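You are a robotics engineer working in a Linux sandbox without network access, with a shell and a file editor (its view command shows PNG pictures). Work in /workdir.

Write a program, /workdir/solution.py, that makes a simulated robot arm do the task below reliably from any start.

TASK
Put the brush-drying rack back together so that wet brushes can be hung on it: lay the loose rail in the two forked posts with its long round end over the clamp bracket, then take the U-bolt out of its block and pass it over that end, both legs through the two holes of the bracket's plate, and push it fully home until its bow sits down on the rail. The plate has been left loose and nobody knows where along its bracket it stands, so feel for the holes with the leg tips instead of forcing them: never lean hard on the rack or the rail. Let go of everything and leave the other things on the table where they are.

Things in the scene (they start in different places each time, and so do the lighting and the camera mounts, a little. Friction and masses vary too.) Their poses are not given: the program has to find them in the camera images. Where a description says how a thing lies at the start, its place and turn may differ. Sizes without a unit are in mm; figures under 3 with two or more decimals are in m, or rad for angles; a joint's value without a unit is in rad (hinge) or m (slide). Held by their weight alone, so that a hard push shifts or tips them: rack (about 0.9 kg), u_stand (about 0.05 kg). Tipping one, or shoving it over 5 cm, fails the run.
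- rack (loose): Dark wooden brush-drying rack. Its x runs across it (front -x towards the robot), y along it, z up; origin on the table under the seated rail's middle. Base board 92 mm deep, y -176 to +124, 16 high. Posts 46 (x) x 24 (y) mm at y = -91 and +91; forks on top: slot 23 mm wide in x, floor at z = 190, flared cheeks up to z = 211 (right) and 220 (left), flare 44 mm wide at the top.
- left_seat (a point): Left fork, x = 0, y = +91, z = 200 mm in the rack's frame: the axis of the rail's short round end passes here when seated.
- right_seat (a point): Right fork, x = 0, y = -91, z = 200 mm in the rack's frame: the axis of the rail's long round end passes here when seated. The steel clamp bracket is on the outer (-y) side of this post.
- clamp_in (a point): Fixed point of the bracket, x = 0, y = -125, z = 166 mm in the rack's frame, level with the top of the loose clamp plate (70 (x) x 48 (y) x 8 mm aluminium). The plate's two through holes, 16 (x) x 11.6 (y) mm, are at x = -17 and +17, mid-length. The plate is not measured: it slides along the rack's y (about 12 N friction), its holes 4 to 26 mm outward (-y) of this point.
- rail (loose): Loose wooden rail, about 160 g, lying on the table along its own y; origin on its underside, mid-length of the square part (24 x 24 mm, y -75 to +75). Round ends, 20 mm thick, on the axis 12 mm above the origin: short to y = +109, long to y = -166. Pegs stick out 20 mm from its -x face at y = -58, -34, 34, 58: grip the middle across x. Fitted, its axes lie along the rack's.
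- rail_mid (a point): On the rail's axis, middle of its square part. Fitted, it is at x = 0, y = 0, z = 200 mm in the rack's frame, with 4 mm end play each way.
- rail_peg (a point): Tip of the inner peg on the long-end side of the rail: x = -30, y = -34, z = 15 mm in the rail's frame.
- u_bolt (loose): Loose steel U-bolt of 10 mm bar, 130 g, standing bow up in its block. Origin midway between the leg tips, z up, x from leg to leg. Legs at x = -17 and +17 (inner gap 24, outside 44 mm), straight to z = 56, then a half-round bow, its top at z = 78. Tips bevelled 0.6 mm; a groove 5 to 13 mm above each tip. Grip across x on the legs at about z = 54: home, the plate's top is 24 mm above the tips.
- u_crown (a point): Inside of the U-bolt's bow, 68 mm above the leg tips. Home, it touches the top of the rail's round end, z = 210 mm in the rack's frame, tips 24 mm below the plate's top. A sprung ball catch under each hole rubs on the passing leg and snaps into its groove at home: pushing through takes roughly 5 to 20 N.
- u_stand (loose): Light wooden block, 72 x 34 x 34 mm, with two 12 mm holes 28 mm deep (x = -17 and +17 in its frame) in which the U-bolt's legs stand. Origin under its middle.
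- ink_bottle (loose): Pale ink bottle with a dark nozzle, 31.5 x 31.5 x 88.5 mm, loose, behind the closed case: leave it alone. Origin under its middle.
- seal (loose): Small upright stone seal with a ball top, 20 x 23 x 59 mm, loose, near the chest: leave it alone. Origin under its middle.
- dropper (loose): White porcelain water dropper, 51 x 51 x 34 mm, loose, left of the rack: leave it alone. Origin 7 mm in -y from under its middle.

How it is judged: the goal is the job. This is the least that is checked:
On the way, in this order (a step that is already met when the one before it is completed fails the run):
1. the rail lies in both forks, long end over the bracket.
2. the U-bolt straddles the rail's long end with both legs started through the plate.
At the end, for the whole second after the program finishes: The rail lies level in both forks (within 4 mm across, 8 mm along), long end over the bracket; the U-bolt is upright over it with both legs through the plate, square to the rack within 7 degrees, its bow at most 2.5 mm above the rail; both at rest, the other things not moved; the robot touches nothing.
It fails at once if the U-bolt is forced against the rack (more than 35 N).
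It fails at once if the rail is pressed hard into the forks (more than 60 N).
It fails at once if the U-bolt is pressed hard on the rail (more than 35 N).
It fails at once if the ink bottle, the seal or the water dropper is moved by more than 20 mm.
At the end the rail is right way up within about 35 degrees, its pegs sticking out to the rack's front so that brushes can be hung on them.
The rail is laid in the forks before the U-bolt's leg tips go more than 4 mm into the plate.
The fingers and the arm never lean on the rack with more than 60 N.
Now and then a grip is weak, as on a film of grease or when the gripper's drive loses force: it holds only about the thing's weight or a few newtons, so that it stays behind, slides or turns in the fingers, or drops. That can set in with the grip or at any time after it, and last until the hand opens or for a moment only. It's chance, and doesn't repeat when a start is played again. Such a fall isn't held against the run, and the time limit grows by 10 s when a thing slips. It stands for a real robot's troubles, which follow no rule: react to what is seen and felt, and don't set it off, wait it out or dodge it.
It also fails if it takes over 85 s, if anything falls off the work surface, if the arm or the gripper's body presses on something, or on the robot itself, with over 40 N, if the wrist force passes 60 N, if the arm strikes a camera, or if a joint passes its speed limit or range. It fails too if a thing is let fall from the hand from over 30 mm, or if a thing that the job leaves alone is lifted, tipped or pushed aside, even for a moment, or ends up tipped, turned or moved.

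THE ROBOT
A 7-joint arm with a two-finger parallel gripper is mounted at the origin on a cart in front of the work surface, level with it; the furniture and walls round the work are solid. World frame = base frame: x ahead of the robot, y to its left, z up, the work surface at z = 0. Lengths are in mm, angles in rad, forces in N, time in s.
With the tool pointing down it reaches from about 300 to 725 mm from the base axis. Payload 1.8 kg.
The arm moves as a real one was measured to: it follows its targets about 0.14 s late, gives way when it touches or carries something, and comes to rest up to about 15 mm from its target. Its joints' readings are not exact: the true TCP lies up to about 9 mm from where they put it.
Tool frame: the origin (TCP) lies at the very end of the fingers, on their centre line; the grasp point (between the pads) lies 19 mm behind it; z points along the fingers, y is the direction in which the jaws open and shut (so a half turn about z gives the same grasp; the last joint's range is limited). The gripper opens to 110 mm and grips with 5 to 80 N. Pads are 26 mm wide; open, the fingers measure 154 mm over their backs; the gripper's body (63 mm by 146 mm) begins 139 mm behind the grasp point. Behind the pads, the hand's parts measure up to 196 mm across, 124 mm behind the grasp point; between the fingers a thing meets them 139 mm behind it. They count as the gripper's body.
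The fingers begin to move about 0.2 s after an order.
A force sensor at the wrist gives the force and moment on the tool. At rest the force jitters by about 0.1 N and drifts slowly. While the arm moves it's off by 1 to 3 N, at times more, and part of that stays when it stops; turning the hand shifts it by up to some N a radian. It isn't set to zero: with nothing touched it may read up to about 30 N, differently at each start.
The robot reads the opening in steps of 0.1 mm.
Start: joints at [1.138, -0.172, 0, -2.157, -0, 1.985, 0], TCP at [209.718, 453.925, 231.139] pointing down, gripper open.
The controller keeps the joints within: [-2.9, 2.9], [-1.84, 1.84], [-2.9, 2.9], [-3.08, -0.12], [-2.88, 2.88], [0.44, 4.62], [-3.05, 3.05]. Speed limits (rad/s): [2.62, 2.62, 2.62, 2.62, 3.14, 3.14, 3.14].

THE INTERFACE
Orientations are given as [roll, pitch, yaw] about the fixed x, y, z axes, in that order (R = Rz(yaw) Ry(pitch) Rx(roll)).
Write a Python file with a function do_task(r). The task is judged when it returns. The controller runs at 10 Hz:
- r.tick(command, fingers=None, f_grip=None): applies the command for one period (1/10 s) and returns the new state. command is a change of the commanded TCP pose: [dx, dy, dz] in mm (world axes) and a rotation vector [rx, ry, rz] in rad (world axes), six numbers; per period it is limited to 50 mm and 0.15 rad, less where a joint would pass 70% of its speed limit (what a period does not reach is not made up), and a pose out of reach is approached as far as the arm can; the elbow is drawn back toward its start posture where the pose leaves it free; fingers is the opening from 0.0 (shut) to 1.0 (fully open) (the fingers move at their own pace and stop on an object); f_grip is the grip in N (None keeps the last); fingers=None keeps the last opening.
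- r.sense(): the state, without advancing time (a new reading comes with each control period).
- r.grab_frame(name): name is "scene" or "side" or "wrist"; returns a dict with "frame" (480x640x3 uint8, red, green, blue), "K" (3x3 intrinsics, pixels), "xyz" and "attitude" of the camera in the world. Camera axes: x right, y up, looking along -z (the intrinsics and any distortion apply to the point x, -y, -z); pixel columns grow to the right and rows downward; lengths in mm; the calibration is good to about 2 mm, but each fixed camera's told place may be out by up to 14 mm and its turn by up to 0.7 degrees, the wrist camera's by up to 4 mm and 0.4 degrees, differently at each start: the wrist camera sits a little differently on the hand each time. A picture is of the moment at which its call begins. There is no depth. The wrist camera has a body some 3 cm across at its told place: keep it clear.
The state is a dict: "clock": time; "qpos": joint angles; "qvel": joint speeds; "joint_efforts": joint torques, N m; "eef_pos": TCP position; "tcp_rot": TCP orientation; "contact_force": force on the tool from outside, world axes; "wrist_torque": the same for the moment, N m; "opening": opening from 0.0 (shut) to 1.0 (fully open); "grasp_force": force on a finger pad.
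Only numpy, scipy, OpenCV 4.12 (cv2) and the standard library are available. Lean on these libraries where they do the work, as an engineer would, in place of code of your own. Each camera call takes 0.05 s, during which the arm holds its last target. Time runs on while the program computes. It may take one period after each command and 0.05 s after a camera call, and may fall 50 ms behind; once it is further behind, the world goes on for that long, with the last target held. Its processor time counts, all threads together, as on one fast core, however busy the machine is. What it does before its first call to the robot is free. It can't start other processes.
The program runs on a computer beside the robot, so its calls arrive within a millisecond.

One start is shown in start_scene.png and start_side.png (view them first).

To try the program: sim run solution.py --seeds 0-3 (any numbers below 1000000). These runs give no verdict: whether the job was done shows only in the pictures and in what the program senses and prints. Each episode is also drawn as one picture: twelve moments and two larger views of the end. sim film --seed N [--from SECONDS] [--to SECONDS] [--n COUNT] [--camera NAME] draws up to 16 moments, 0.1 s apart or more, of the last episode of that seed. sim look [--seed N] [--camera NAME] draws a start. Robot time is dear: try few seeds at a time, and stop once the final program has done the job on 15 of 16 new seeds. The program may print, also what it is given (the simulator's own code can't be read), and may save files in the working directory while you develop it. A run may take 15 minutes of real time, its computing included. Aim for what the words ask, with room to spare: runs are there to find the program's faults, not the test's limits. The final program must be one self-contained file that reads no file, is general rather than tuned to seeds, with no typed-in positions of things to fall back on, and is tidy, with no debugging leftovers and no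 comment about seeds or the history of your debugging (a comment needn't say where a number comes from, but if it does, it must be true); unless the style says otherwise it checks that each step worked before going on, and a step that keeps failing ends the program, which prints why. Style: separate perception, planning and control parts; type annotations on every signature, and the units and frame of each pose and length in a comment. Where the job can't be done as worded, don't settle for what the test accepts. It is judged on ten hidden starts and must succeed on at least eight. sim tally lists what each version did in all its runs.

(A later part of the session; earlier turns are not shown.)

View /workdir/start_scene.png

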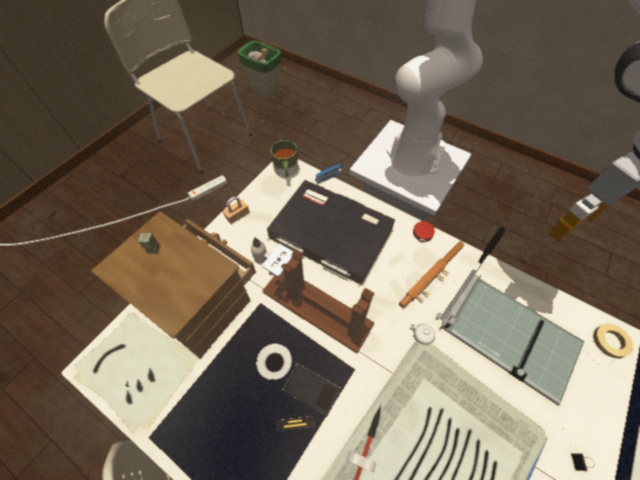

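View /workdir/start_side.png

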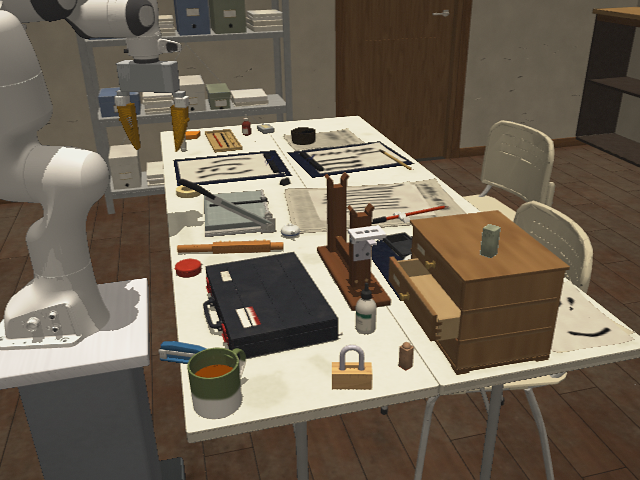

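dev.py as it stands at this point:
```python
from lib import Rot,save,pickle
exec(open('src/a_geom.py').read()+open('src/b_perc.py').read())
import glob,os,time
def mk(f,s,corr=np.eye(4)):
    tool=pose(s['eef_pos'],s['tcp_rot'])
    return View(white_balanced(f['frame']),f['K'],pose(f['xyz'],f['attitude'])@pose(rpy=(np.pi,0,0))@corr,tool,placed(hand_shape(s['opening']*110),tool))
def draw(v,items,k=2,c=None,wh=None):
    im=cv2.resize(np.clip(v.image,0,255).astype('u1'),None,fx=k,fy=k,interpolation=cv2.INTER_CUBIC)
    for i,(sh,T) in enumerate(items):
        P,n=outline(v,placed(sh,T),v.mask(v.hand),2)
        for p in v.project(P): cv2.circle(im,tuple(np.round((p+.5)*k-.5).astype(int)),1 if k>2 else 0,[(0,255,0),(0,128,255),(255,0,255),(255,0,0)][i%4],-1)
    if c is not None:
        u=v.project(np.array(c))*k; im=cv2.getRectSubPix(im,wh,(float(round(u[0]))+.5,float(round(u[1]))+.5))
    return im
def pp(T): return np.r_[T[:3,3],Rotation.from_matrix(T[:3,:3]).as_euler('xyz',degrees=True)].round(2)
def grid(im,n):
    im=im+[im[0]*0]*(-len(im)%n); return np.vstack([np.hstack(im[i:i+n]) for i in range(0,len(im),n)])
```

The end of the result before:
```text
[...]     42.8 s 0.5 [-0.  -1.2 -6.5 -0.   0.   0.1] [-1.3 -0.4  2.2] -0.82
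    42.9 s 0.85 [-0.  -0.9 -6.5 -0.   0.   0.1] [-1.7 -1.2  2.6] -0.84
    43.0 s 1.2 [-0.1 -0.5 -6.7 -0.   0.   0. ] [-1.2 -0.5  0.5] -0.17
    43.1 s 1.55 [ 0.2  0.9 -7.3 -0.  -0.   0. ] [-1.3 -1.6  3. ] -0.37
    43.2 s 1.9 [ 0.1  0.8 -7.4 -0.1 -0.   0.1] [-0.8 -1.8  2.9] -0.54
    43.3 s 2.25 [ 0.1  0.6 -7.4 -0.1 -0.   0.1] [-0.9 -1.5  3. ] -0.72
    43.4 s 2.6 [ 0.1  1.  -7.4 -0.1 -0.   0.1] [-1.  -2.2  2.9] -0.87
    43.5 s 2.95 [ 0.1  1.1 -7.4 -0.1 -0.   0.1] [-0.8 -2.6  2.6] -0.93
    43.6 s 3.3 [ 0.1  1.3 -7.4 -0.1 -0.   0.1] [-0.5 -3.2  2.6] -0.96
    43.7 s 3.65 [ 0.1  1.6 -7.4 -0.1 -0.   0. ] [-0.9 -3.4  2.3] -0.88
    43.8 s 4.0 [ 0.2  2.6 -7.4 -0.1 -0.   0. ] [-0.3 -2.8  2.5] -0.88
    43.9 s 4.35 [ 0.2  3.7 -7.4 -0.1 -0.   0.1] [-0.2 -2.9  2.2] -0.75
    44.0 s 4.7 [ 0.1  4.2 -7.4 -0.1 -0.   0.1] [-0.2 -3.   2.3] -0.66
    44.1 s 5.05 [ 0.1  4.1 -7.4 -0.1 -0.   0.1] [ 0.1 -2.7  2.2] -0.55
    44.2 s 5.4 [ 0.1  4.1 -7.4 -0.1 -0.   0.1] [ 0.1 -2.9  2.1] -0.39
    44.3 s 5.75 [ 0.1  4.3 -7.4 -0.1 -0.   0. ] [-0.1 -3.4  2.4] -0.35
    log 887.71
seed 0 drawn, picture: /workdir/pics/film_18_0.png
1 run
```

```bash
cd /workdir; cat > rv.py <<'E'
from dev import *
import sys
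def load(k): return pickle.load(open(f'd/run_{k}.pkl','rb'))
def view(L,i):
    n,s,f=L['f'][i]
    return mk(f,s,np.linalg.inv(L['mount'][0])@L['mount'][1] if n=='wrist' else np.eye(4))
def fits(L,t0=0,t1=999):
    best={}
    for f in L['fits']:
        i=f['views'][-1][0]
        if i is None or not t0<=f['t']<=t1: continue
        k=(i,len(f['shape']),f['colour'])
        if k not in best or f['support']>best[k]['support']: best[k]=f
    ims=[]
    for (i,n,c),f in best.items():
        v=view(L,i);P=transform(f['pose'],np.vstack(f['shape']));big=np.ptp(P,axis=0).max()>120
        im=draw(v,[(f['shape'],f['pose'])],1 if big else 3,(P.min(0)+P.max(0))/2,(384,384)).copy()
        cv2.putText(im,f"{f['t']:.1f} {c} {f['support']:.2f}",(5,20),0,.6,(255,0,0),2);ims.append(im)
    return ims
def trace(L,t0,t1,n=1):
    for s in L['s'][::n]:
        if t0<=s['clock']<=t1: print(round(s['clock'],2),s['eef_pos'].round(1),np.degrees(s['tcp_rot']).round(1),s['contact_force'].round(1),s['wrist_torque'].round(2),round(s['opening']*110,1),round(s['grasp_force'],1))
if __name__=='__main__':
    L=load(sys.argv[1]);save('a.png',grid(fits(L,*map(float,sys.argv[2:])),5))
E
python3 rv.py 887.71; python3 -c "
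from rv import *
L=load('887.71');trace(L,10.8,12.2);trace(L,16,22.7);trace(L,30,31.5);trace(L,37,41.7)
save('b.png',np.hstack([draw(view(L,i),[],5,[620,-70,175],(900,800)) for i in (-2,-1)]))"
```

View /workdir/a.png

View /workdir/b.png

```text
10.87 [385.2 210.7   6.5] [179.4  -0.5  -9.6] [ 2.7  3.3 -8.6] [ 0.16 -0.1  -0.01] 64.0 0.0
10.97 [385.5 210.6   6.3] [179.3  -0.5  -9.5] [ 3.3  3.9 -7.8] [ 0.16 -0.12 -0.01] 64.0 0.0
11.07 [386.5 210.2   6.5] [179.3  -0.7  -9.6] [ 3.5  3.7 -7.8] [ 0.14 -0.13 -0.01] 64.0 0.0
11.17 [386.8 210.1   6.6] [179.4  -0.7  -9.6] [ 2.9  3.5 -7.7] [ 0.11 -0.11 -0.01] 64.0 0.0
11.27 [386.8 210.7   6.9] [179.4  -0.7  -9.6] [ 3.   3.5 -7.6] [ 0.13 -0.1  -0.01] 64.0 0.0
11.37 [386.7 211.5   7.3] [179.4  -0.8  -9.5] [ 2.8  3.7 -7.6] [ 0.16 -0.09 -0.01] 64.0 0.0
11.47 [386.9 211.5   7.4] [179.4  -0.8  -9.5] [ 2.9  3.7 -8.2] [ 0.16 -0.09 -0.01] 64.0 0.0
11.57 [387.4 210.7   7.4] [179.4  -0.8  -9.6] [ 3.1  3.7 -7.7] [ 0.13 -0.11 -0.02] 64.0 0.0
11.67 [387.6 210.4   7.4] [179.4  -0.8  -9.6] [ 3.2  3.2 -7.5] [ 0.12 -0.11 -0.01] 38.1 0.0
11.77 [387.4 211.    7.4] [179.4  -0.9  -9.6] [ 3.4  3.3 -8.1] [ 0.17 -0.13 -0.02] 21.7 39.9
11.87 [387.2 211.5   7.4] [179.4  -0.9  -9.5] [ 3.1  3.3 -7.6] [ 0.08 -0.14 -0.02] 21.7 39.9
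11.97 [387.2 211.4   7.4] [179.4  -0.9  -9.5] [ 3.1  4.1 -7.7] [ 0.26 -0.05 -0.01] 21.7 39.9
12.07 [387.4 211.3   7.6] [179.4  -0.9  -9.5] [ 3.5  3.4 -9.7] [ 0.15 -0.07 -0.01] 21.7 39.9
12.17 [387.9 211.    9.4] [179.5  -0.9  -9.6] [  3.5   3.5 -10.5] [ 0.17 -0.14 -0.01] 21.7 39.9
16.02 [621.8  57.6 235.7] [-178.7   -0.9  -89.3] [ 2.1  2.  -8.8] [ 0.13 -0.08  0.03] 21.7 39.9
16.12 [622.1  58.8 235.9] [-178.6   -0.8  -89.4] [ 2.6  2.3 -9.2] [ 0.15 -0.06  0.03] 21.7 39.9
16.22 [622.2  60.3 235.8] [-178.6   -0.8  -89.4] [ 2.5  2.4 -9.1] [ 0.2  -0.09  0.03] 21.7 39.9
16.32 [622.2  60.7 234.8] [-178.6   -0.7  -89.4] [ 2.5  2.8 -9. ] [ 0.21 -0.1   0.03] 21.7 39.9
16.42 [621.7  59.6 233.3] [-178.7   -0.7  -89.5] [ 2.   1.7 -9.2] [ 0.17 -0.07  0.03] 21.7 39.9
16.52 [621.5  58.4 232.2] [-178.8   -0.7  -89.6] [ 2.4  2.6 -9. ] [ 0.12 -0.09  0.03] 21.7 39.9
16.62 [621.8  58.7 231.6] [-178.8   -0.7  -89.6] [ 2.5  2.  -9.4] [ 0.11 -0.1   0.03] 21.7 39.9
16.77 [621.9  61.2 231.3] [-178.7   -0.6  -89.4] [ 2.1  2.6 -9.2] [ 0.2  -0.08  0.03] 21.7 39.9
16.87 [622.4  61.7 231. ] [-178.7   -0.6  -89.4] [ 2.5  2.7 -8.8] [ 0.2  -0.05  0.03] 21.7 39.9
16.97 [623.8  60.6 228.8] [-178.6   -0.6  -89.6] [ 2.2  1.9 -8.5] [ 0.15 -0.1   0.03] 21.7 39.9
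17.07 [623.9  59.6 223.9] [-178.6   -0.6  -89.6] [ 2.8  1.2 -9.1] [ 0.11 -0.16  0.03] 21.7 39.9
17.17 [621.7  60.  219.3] [-178.9   -0.6  -89.7] [ 2.4  2.4 -9.5] [ 0.12 -0.09  0.03] 21.7 39.9
17.27 [620.8  61.6 218.4] [-179.    -0.6  -89.6] [ 2.4  2.6 -8.8] [ 0.21 -0.08  0.03] 21.7 39.9
17.37 [621.2  61.8 218.7] [-178.9   -0.7  -89.5] [ 2.3  2.7 -9.5] [ 0.22 -0.07  0.03] 21.7 39.9
17.47 [621.9  60.3 219.3] [-178.9   -0.8  -89.6] [ 2.6  2.3 -9.6] [ 0.17 -0.08  0.03] 21.7 39.9
17.57 [622.6  58.8 220.4] [-178.7   -0.8  -89.7] [  2.4   3.1 -10.2] [ 0.14 -0.1   0.03] 21.7 39.9
17.67 [622.8  58.6 221.4] [-178.6   -0.8  -89.7] [ 1.9  2.2 -9.2] [ 0.11 -0.07  0.03] 21.7 39.9
17.77 [622.8  60.1 221.7] [-178.6   -0.8  -89.5] [ 2.   2.5 -9.3] [ 0.17 -0.07  0.03] 21.7 39.9
17.87 [622.6  61.4 221.7] [-178.6   -0.8  -89.4] [ 2.5  3.  -9.3] [ 0.23 -0.06  0.03] 21.7 39.9
17.97 [622.5  61.  221.7] [-178.6   -0.9  -89.4] [ 2.3  3.1 -8.9] [ 0.22 -0.09  0.03] 21.7 39.9
18.07 [622.3  59.2 221.6] [-178.7   -0.9  -89.6] [ 2.4  2.9 -8.9] [ 0.16 -0.09  0.03] 21.7 39.9
18.17 [622.2  58.3 221.5] [-178.7   -0.9  -89.6] [ 2.6  2.3 -9.2] [ 0.12 -0.09  0.03] 21.7 39.9
18.27 [622.   59.3 221.5] [-178.7   -0.9  -89.5] [ 2.4  2.3 -9.5] [ 0.16 -0.09  0.04] 21.7 39.9
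18.37 [621.9  60.9 221.5] [-178.7   -0.9  -89.4] [ 2.4  2.5 -8.8] [ 0.21 -0.08  0.03] 21.7 39.9
18.47 [621.9  61.  221.6] [-178.7   -0.9  -89.4] [ 2.5  2.7 -9.5] [ 0.22 -0.09  0.03] 21.7 39.9
18.57 [622.1  59.5 221.8] [-178.7   -0.9  -89.5] [ 2.2  2.7 -8.7] [ 0.17 -0.1   0.03] 21.7 39.9
18.67 [622.1  58.3 221.7] [-178.8   -0.9  -89.7] [ 2.3  2.  -9.4] [ 0.12 -0.09  0.03] 21.7 39.9
18.77 [621.9  58.8 221.7] [-178.8   -0.9  -89.6] [ 2.2  2.  -9.1] [ 0.13 -0.1   0.03] 21.7 39.9
18.87 [621.7  60.8 221.6] [-178.8   -0.9  -89.4] [ 2.3  3.2 -9.5] [ 0.2  -0.09  0.03] 21.7 39.9
18.97 [621.6  61.6 221.6] [-178.8   -0.9  -89.4] [ 2.3  3.  -9.2] [ 0.23 -0.09  0.03] 21.7 39.9
19.07 [621.8  60.3 221.6] [-178.8   -0.9  -89.5] [ 2.   2.4 -9.4] [ 0.19 -0.09  0.03] 21.7 39.9
19.17 [621.9  58.4 221.6] [-178.8   -0.9  -89.6] [ 2.5  2.1 -9.1] [ 0.14 -0.09  0.04] 21.7 39.9
19.27 [622.   58.  221.6] [-178.8   -1.   -89.6] [ 2.1  2.2 -9.4] [ 0.12 -0.09  0.03] 21.7 39.9
19.37 [621.8  59.5 221.6] [-178.8   -0.9  -89.5] [ 2.2  2.3 -9.8] [ 0.18 -0.08  0.03] 21.7 39.9
19.47 [621.7  61.  221.6] [-178.8   -0.9  -89.4] [ 2.   2.7 -9.2] [ 0.23 -0.09  0.04] 21.7 39.9
19.57 [621.7  60.8 221.6] [-178.8   -0.9  -89.4] [ 2.6  2.5 -9. ] [ 0.22 -0.09  0.03] 21.7 39.9
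19.67 [621.7  59.3 221. ] [-178.8   -0.9  -89.5] [ 2.2  2.8 -9.3] [ 0.18 -0.1   0.03] 21.7 39.9
19.77 [621.4  58.1 218.9] [-179.    -1.   -89.6] [ 2.7  1.9 -8.7] [ 0.13 -0.14  0.03] 21.7 39.9
19.87 [620.4  58.5 215.9] [-179.2   -1.   -89.6] [ 1.9  1.4 -9.6] [ 0.15 -0.09  0.03] 21.7 39.9
19.97 [620.5  60.1 212.7] [-179.1   -1.   -89.4] [ 2.5  1.9 -8.8] [ 0.2  -0.09  0.03] 21.7 39.9
20.07 [621.1  60.9 209.6] [-178.9   -0.9  -89.4] [ 2.8  2.7 -9.9] [ 0.24 -0.12  0.03] 21.7 39.9
20.17 [620.9  60.1 207.4] [-178.9   -0.9  -89.5] [ 2.4  2.2 -9.2] [ 0.2  -0.08  0.03] 21.7 39.9
20.27 [621.2  58.9 205.9] [-178.9   -0.9  -89.6] [ 2.3  1.9 -9. ] [ 0.15 -0.06  0.03] 21.7 39.9
20.37 [622.4  58.7 204.1] [-178.8   -0.9  -89.6] [ 2.4  1.7 -8.5] [ 0.14 -0.11  0.03] 21.7 39.9
20.47 [622.8  59.6 201.2] [-178.8   -0.9  -89.5] [ 2.3  2.2 -8.9] [ 0.18 -0.15  0.03] 21.7 39.9
20.57 [621.7  60.4 197.9] [-178.8   -0.9  -89.5] [ 2.4  2.5 -8.6] [ 0.26 -0.07  0.02] 21.7 39.9
20.67 [622.1  60.4 197.1] [-178.7   -0.9  -89.4] [ 1.8  2.9 -6.5] [0.34 0.14 0.04] 21.7 40.0
20.77 [622.6  60.2 197.1] [-178.6   -0.9  -89.5] [ 1.8  3.1 -5.6] [0.39 0.07 0.03] 21.7 40.0
20.87 [622.6  60.1 197.1] [-178.6   -0.9  -89.5] [ 2.   3.2 -5.4] [0.39 0.03 0.03] 21.7 40.0
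20.97 [622.6  60.2 197.1] [-178.6   -0.9  -89.5] [ 2.2  1.8 -5.2] [-0.02  0.01  0.02] 21.7 40.0
21.07 [622.6  60.4 197.1] [-178.6   -0.9  -89.5] [ 2.5  1.6 -5.6] [-0.05 -0.11  0.02] 21.7 40.0
21.17 [622.6  61.2 197.1] [-178.6   -0.9  -89.4] [ 2.6  2.5 -7. ] [ 0.17 -0.07  0.03] 47.6 0.0
21.27 [622.5  62.  197.1] [-178.6   -0.8  -89.3] [ 2.6  2.9 -7.2] [ 0.19 -0.1   0.03] 62.0 0.0
21.37 [622.5  61.5 197.1] [-178.6   -0.8  -89.4] [ 2.2  2.7 -7.6] [ 0.17 -0.07  0.04] 63.7 0.0
21.47 [622.7  60.2 197.1] [-178.6   -0.8  -89.5] [ 2.3  2.2 -7.8] [ 0.14 -0.09  0.03] 64.0 0.0
21.57 [622.8  59.5 197.2] [-178.6   -0.8  -89.6] [ 2.6  2.7 -8.4] [ 0.12 -0.07  0.03] 64.0 0.0
21.67 [623.   60.2 200.2] [-178.7   -0.8  -89.5] [ 2.4  3.  -9.4] [ 0.15 -0.09  0.03] 64.0 0.0
21.77 [622.7  61.4 210.3] [-178.9   -0.8  -89.4] [ 2.8  3.8 -8.4] [ 0.17 -0.11  0.03] 64.0 0.0
21.87 [622.6  62.3 228.7] [-179.    -0.8  -89.4] [ 3.3  2.8 -7. ] [ 0.16 -0.12  0.04] 64.0 0.0
21.97 [622.8  62.7 251.3] [-178.9   -0.8  -89.4] [ 1.8  3.2 -6.2] [ 0.16 -0.1   0.03] 64.0 0.0
22.07 [623.   62.8 270. ] [-178.5   -0.7  -89.4] [ 2.9  2.2 -4.6] [ 0.14 -0.07  0.04] 64.0 0.0
22.17 [623.5  62.8 278.2] [-178.2   -0.7  -89.4] [ 2.   2.8 -5.5] [ 0.14 -0.05  0.03] 64.0 0.0
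22.27 [622.7  62.3 275.9] [-178.4   -0.7  -89.4] [ 2.3  2.7 -6.4] [ 0.16 -0.05  0.04] 64.0 0.0
22.37 [621.5  61.3 271.3] [-178.8   -0.8  -89.5] [ 2.2  3.5 -8.2] [ 0.15 -0.07  0.03] 64.0 0.0
22.47 [621.3  60.7 269.3] [-179.    -0.8  -89.6] [ 2.3  2.4 -8.6] [ 0.13 -0.09  0.02] 64.0 0.0
22.57 [621.8  60.9 270. ] [-178.9   -0.8  -89.5] [ 2.3  2.4 -7.4] [ 0.14 -0.11  0.03] 64.0 0.0
22.67 [622.9  61.3 271.5] [-178.8   -0.8  -89.5] [ 2.3  2.5 -7.5] [ 0.16 -0.09  0.03] 64.0 0.0
30.02 [ 440.4 -311.5   46.1] [-178.8   -0.7 -101.3] [ 2.4  2.8 -7.9] [ 0.17 -0.13  0.04] 64.0 0.0
30.12 [ 440.4 -311.6   46.1] [-178.9   -0.7 -101.3] [ 2.4  2.5 -7.2] [ 0.17 -0.12  0.04] 64.0 0.0
30.22 [ 439.3 -313.1   46.1] [-178.9   -0.7 -101.4] [ 2.2  2.1 -7.5] [ 0.13 -0.1   0.04] 64.0 0.0
30.32 [ 438.5 -314.2   46.1] [-178.9   -0.7 -101.6] [ 2.   2.1 -7.6] [ 0.09 -0.07  0.03] 64.0 0.0
30.42 [ 438.9 -313.7   46.1] [-178.9   -0.7 -101.5] [ 2.5  2.1 -7.7] [ 0.1  -0.08  0.03] 64.0 0.0
30.52 [ 440.1 -312.2   46.2] [-178.8   -0.7 -101.3] [ 2.4  2.4 -7.4] [ 0.16 -0.11  0.04] 64.0 0.0
30.62 [ 440.8 -311.8   46.4] [-178.8   -0.7 -101.2] [ 2.2  2.7 -7.5] [ 0.16 -0.13  0.03] 64.0 0.0
30.72 [ 440.4 -312.8   46.6] [-178.8   -0.7 -101.3] [ 1.6  2.9 -7.8] [ 0.15 -0.12  0.03] 64.0 0.0
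30.82 [ 439.5 -314.1   46.6] [-178.8   -0.8 -101.4] [ 2.1  2.1 -7.4] [ 0.11 -0.09  0.04] 64.0 0.0
30.92 [ 439.3 -314.3   46.6] [-178.8   -0.8 -101.5] [ 2.1  2.  -7.5] [ 0.09 -0.07  0.02] 64.0 0.0
31.02 [ 440.1 -313.2   46.6] [-178.8   -0.7 -101.4] [ 2.1  2.5 -7.6] [ 0.13 -0.1   0.04] 64.0 0.0
31.12 [ 440.8 -312.1   46.5] [-178.8   -0.7 -101.3] [ 3.2  2.2 -9. ] [ 0.09 -0.51  0.03] 40.2 40.7
31.22 [ 440.7 -312.3   46.5] [-178.8   -0.7 -101.3] [ 2.6  2.7 -8.3] [ 0.2  -0.13  0.03] 40.2 40.0
31.32 [ 439.9 -313.4   46.5] [-178.8   -0.7 -101.5] [ 2.7  2.5 -8.7] [ 0.17 -0.15  0.04] 40.2 40.0
31.42 [ 439.4 -314.2   46.6] [-178.8   -0.7 -101.6] [ 2.1  2.2 -9. ] [ 0.14 -0.08  0.03] 40.2 40.0
37.02 [624.1 -77.9 245.6] [-178.9   -1.1  -90.4] [ 3.2  2.4 -9. ] [ 0.17 -0.05  0.03] 40.2 40.0
37.12 [624.5 -74.7 245.6] [-178.9   -1.1  -90.4] [ 2.4  3.  -9. ] [ 0.28 -0.11  0.03] 40.2 40.0
37.22 [624.4 -75.3 245.5] [-178.9   -1.1  -90.5] [ 2.9  2.4 -8.4] [ 0.25 -0.12  0.03] 40.2 40.0
37.32 [624.  -78.8 245.7] [-178.9   -1.1  -90.8] [ 2.6  1.9 -9.1] [ 0.13 -0.1   0.03] 40.2 40.0
37.42 [623.8 -81.  246.3] [-178.8   -1.1  -91. ] [ 2.6  2.  -8.9] [ 0.06 -0.1   0.04] 40.2 40.0
37.52 [624.1 -79.8 247.3] [-178.7   -1.1  -91. ] [ 2.5  1.5 -9.1] [ 0.12 -0.08  0.03] 40.2 40.0
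37.62 [624.5 -77.  247.9] [-178.7   -1.1  -90.7] [ 2.4  2.4 -9.2] [ 0.2  -0.1   0.03] 40.2 40.0
37.72 [624.7 -75.5 248. ] [-178.7   -1.1  -90.6] [ 2.4  3.  -8.6] [ 0.25 -0.1   0.04] 40.2 40.0
37.82 [624.5 -77.1 247.9] [-178.7   -1.1  -90.8] [ 2.2  2.9 -8.8] [ 0.21 -0.09  0.03] 40.2 40.0
37.92 [624.2 -79.9 247.9] [-178.7   -1.1  -91. ] [ 2.2  1.9 -8.6] [ 0.11 -0.07  0.03] 40.2 40.0
38.02 [624.  -80.8 247.9] [-178.7   -1.1  -90.9] [ 2.2  2.2 -9.1] [ 0.1  -0.08  0.04] 40.2 40.0
38.12 [624.3 -79.1 247.9] [-178.7   -1.1  -90.8] [ 2.1  2.1 -8.7] [ 0.14 -0.09  0.03] 40.2 40.0
38.22 [624.6 -76.7 247.9] [-178.7   -1.1  -90.6] [ 2.5  2.4 -8.4] [ 0.22 -0.11  0.03] 40.2 40.0
38.32 [624.6 -76.4 247.9] [-178.7   -1.1  -90.5] [ 2.8  3.2 -8.6] [ 0.24 -0.11  0.03] 40.2 40.0
38.42 [624.1 -78.4 247.8] [-178.7   -1.1  -90.7] [ 2.3  2.1 -8.6] [ 0.17 -0.1   0.03] 40.2 40.0
38.52 [623.8 -80.5 247.8] [-178.8   -1.1  -90.8] [ 2.2  1.9 -8.7] [ 0.11 -0.08  0.03] 40.2 40.0
38.62 [623.8 -80.3 247.7] [-178.8   -1.1  -90.8] [ 2.2  2.2 -8.9] [ 0.12 -0.08  0.03] 40.2 40.0
38.72 [624.  -78.4 247.7] [-178.8   -1.1  -90.6] [ 2.5  2.6 -9. ] [ 0.17 -0.1   0.03] 40.2 40.0
38.82 [624.2 -76.7 247.8] [-178.8   -1.1  -90.5] [ 2.5  3.2 -9. ] [ 0.23 -0.1   0.03] 40.2 40.0
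38.92 [624.2 -77.1 247.7] [-178.8   -1.1  -90.5] [ 2.6  2.8 -8.6] [ 0.22 -0.1   0.03] 40.2 40.0
39.02 [623.9 -79.2 247.7] [-178.8   -1.1  -90.7] [ 2.5  2.4 -8.8] [ 0.14 -0.09  0.02] 40.2 40.0
39.12 [623.7 -80.2 247.7] [-178.8   -1.1  -90.8] [ 2.3  2.3 -8.8] [ 0.1  -0.09  0.04] 40.2 40.0
39.22 [623.1 -78.9 246.6] [-178.9   -1.1  -90.7] [ 1.7  2.9 -8.6] [ 0.14 -0.12  0.03] 40.2 40.0
39.32 [621.5 -76.8 243.8] [-179.2   -1.   -90.5] [ 2.   2.7 -8.7] [ 0.21 -0.07  0.03] 40.2 40.0
39.42 [621.6 -76.4 239.4] [-179.2   -1.   -90.5] [ 1.9  2.6 -8.2] [ 0.22 -0.09  0.03] 40.2 40.0
39.52 [622.9 -78.  234.3] [-179.    -1.1  -90.6] [ 1.9  2.6 -9. ] [ 0.17 -0.14  0.03] 40.2 40.0
39.62 [623.  -79.7 229.5] [-178.9   -1.1  -90.8] [ 3.6  2.7 -8.3] [ 0.11 -0.12  0.04] 40.2 40.0
39.72 [622.5 -79.5 225.8] [-178.9   -1.1  -90.7] [ 2.9  1.9 -9.1] [ 0.13 -0.09  0.03] 40.2 40.0
39.82 [622.9 -78.  223.3] [-178.9   -1.1  -90.6] [ 1.5  2.1 -8.8] [ 0.18 -0.08  0.03] 40.2 40.0
39.92 [623.6 -76.8 221. ] [-178.8   -1.1  -90.5] [ 2.8  2.8 -8.5] [ 0.21 -0.07  0.03] 40.2 40.0
40.02 [624.  -77.5 217.8] [-178.9   -1.1  -90.5] [ 2.3  2.9 -8.7] [ 0.21 -0.07  0.03] 40.2 40.0
40.12 [624.2 -79.2 213.8] [-178.8   -1.1  -90.7] [ 2.2  2.1 -8.7] [ 0.13 -0.08  0.03] 40.2 40.0
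40.22 [623.9 -79.7 209.5] [-178.8   -1.1  -90.7] [ 2.1  2.3 -8.3] [ 0.13 -0.11  0.04] 40.2 40.0
40.32 [623.8 -78.7 207. ] [-178.7   -1.1  -90.6] [ 1.7  2.2 -3.2] [-0.11  0.16  0.03] 40.2 40.0
40.42 [624.7 -77.6 207.2] [-178.6   -1.1  -90.5] [ 2.4  2.5 -7.2] [ 0.09 -0.11  0.03] 40.2 40.0
40.52 [624.7 -77.4 206.9] [-178.6   -1.1  -90.5] [ 2.7  2.8 -8.1] [ 0.3  -0.12  0.04] 40.2 40.0
40.62 [624.4 -77.5 205.4] [-178.7   -1.   -90.6] [ 2.4  3.5 -8.6] [ 0.46 -0.1   0.05] 40.2 40.0
40.72 [623.9 -77.4 203.5] [-178.9   -1.   -90.6] [ 2.6  2.9 -8.2] [ 0.58 -0.14  0.06] 40.2 40.0
40.82 [623.6 -77.2 201.9] [-179.    -1.   -90.6] [ 2.3  3.7 -8.4] [ 0.52 -0.05  0.05] 40.2 40.0
40.92 [624.  -77.3 200.5] [-178.8   -1.   -90.6] [ 2.5  3.6 -8.6] [ 0.55 -0.08  0.05] 40.2 40.0
41.02 [623.9 -77.3 199.4] [-178.8   -1.   -90.6] [ 2.4  3.5 -8.7] [ 0.57 -0.09  0.05] 40.2 40.0
41.12 [623.8 -77.3 198.9] [-178.8   -1.   -90.6] [ 2.2  4.  -8.4] [ 0.61 -0.09  0.05] 40.2 40.0
41.22 [623.8 -77.5 198.3] [-178.8   -1.   -90.6] [ 2.3  3.8 -8.4] [ 0.73 -0.11  0.06] 40.2 40.0
41.32 [623.7 -77.5 197.5] [-178.8   -1.   -90.6] [ 2.7  4.2 -8.4] [ 0.7  -0.1   0.06] 40.2 40.0
41.42 [623.7 -77.6 195.9] [-178.8   -1.   -90.6] [ 2.8  4.  -8.9] [ 0.77 -0.09  0.06] 40.2 40.0
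41.52 [623.8 -77.8 194. ] [-178.8   -1.   -90.7] [ 2.1  4.4 -7.8] [0.86 0.01 0.07] 40.2 40.0
41.62 [623.8 -77.5 193.4] [-178.8   -1.   -90.6] [ 1.6  4.3 -6.6] [0.79 0.22 0.05] 40.2 40.0
```

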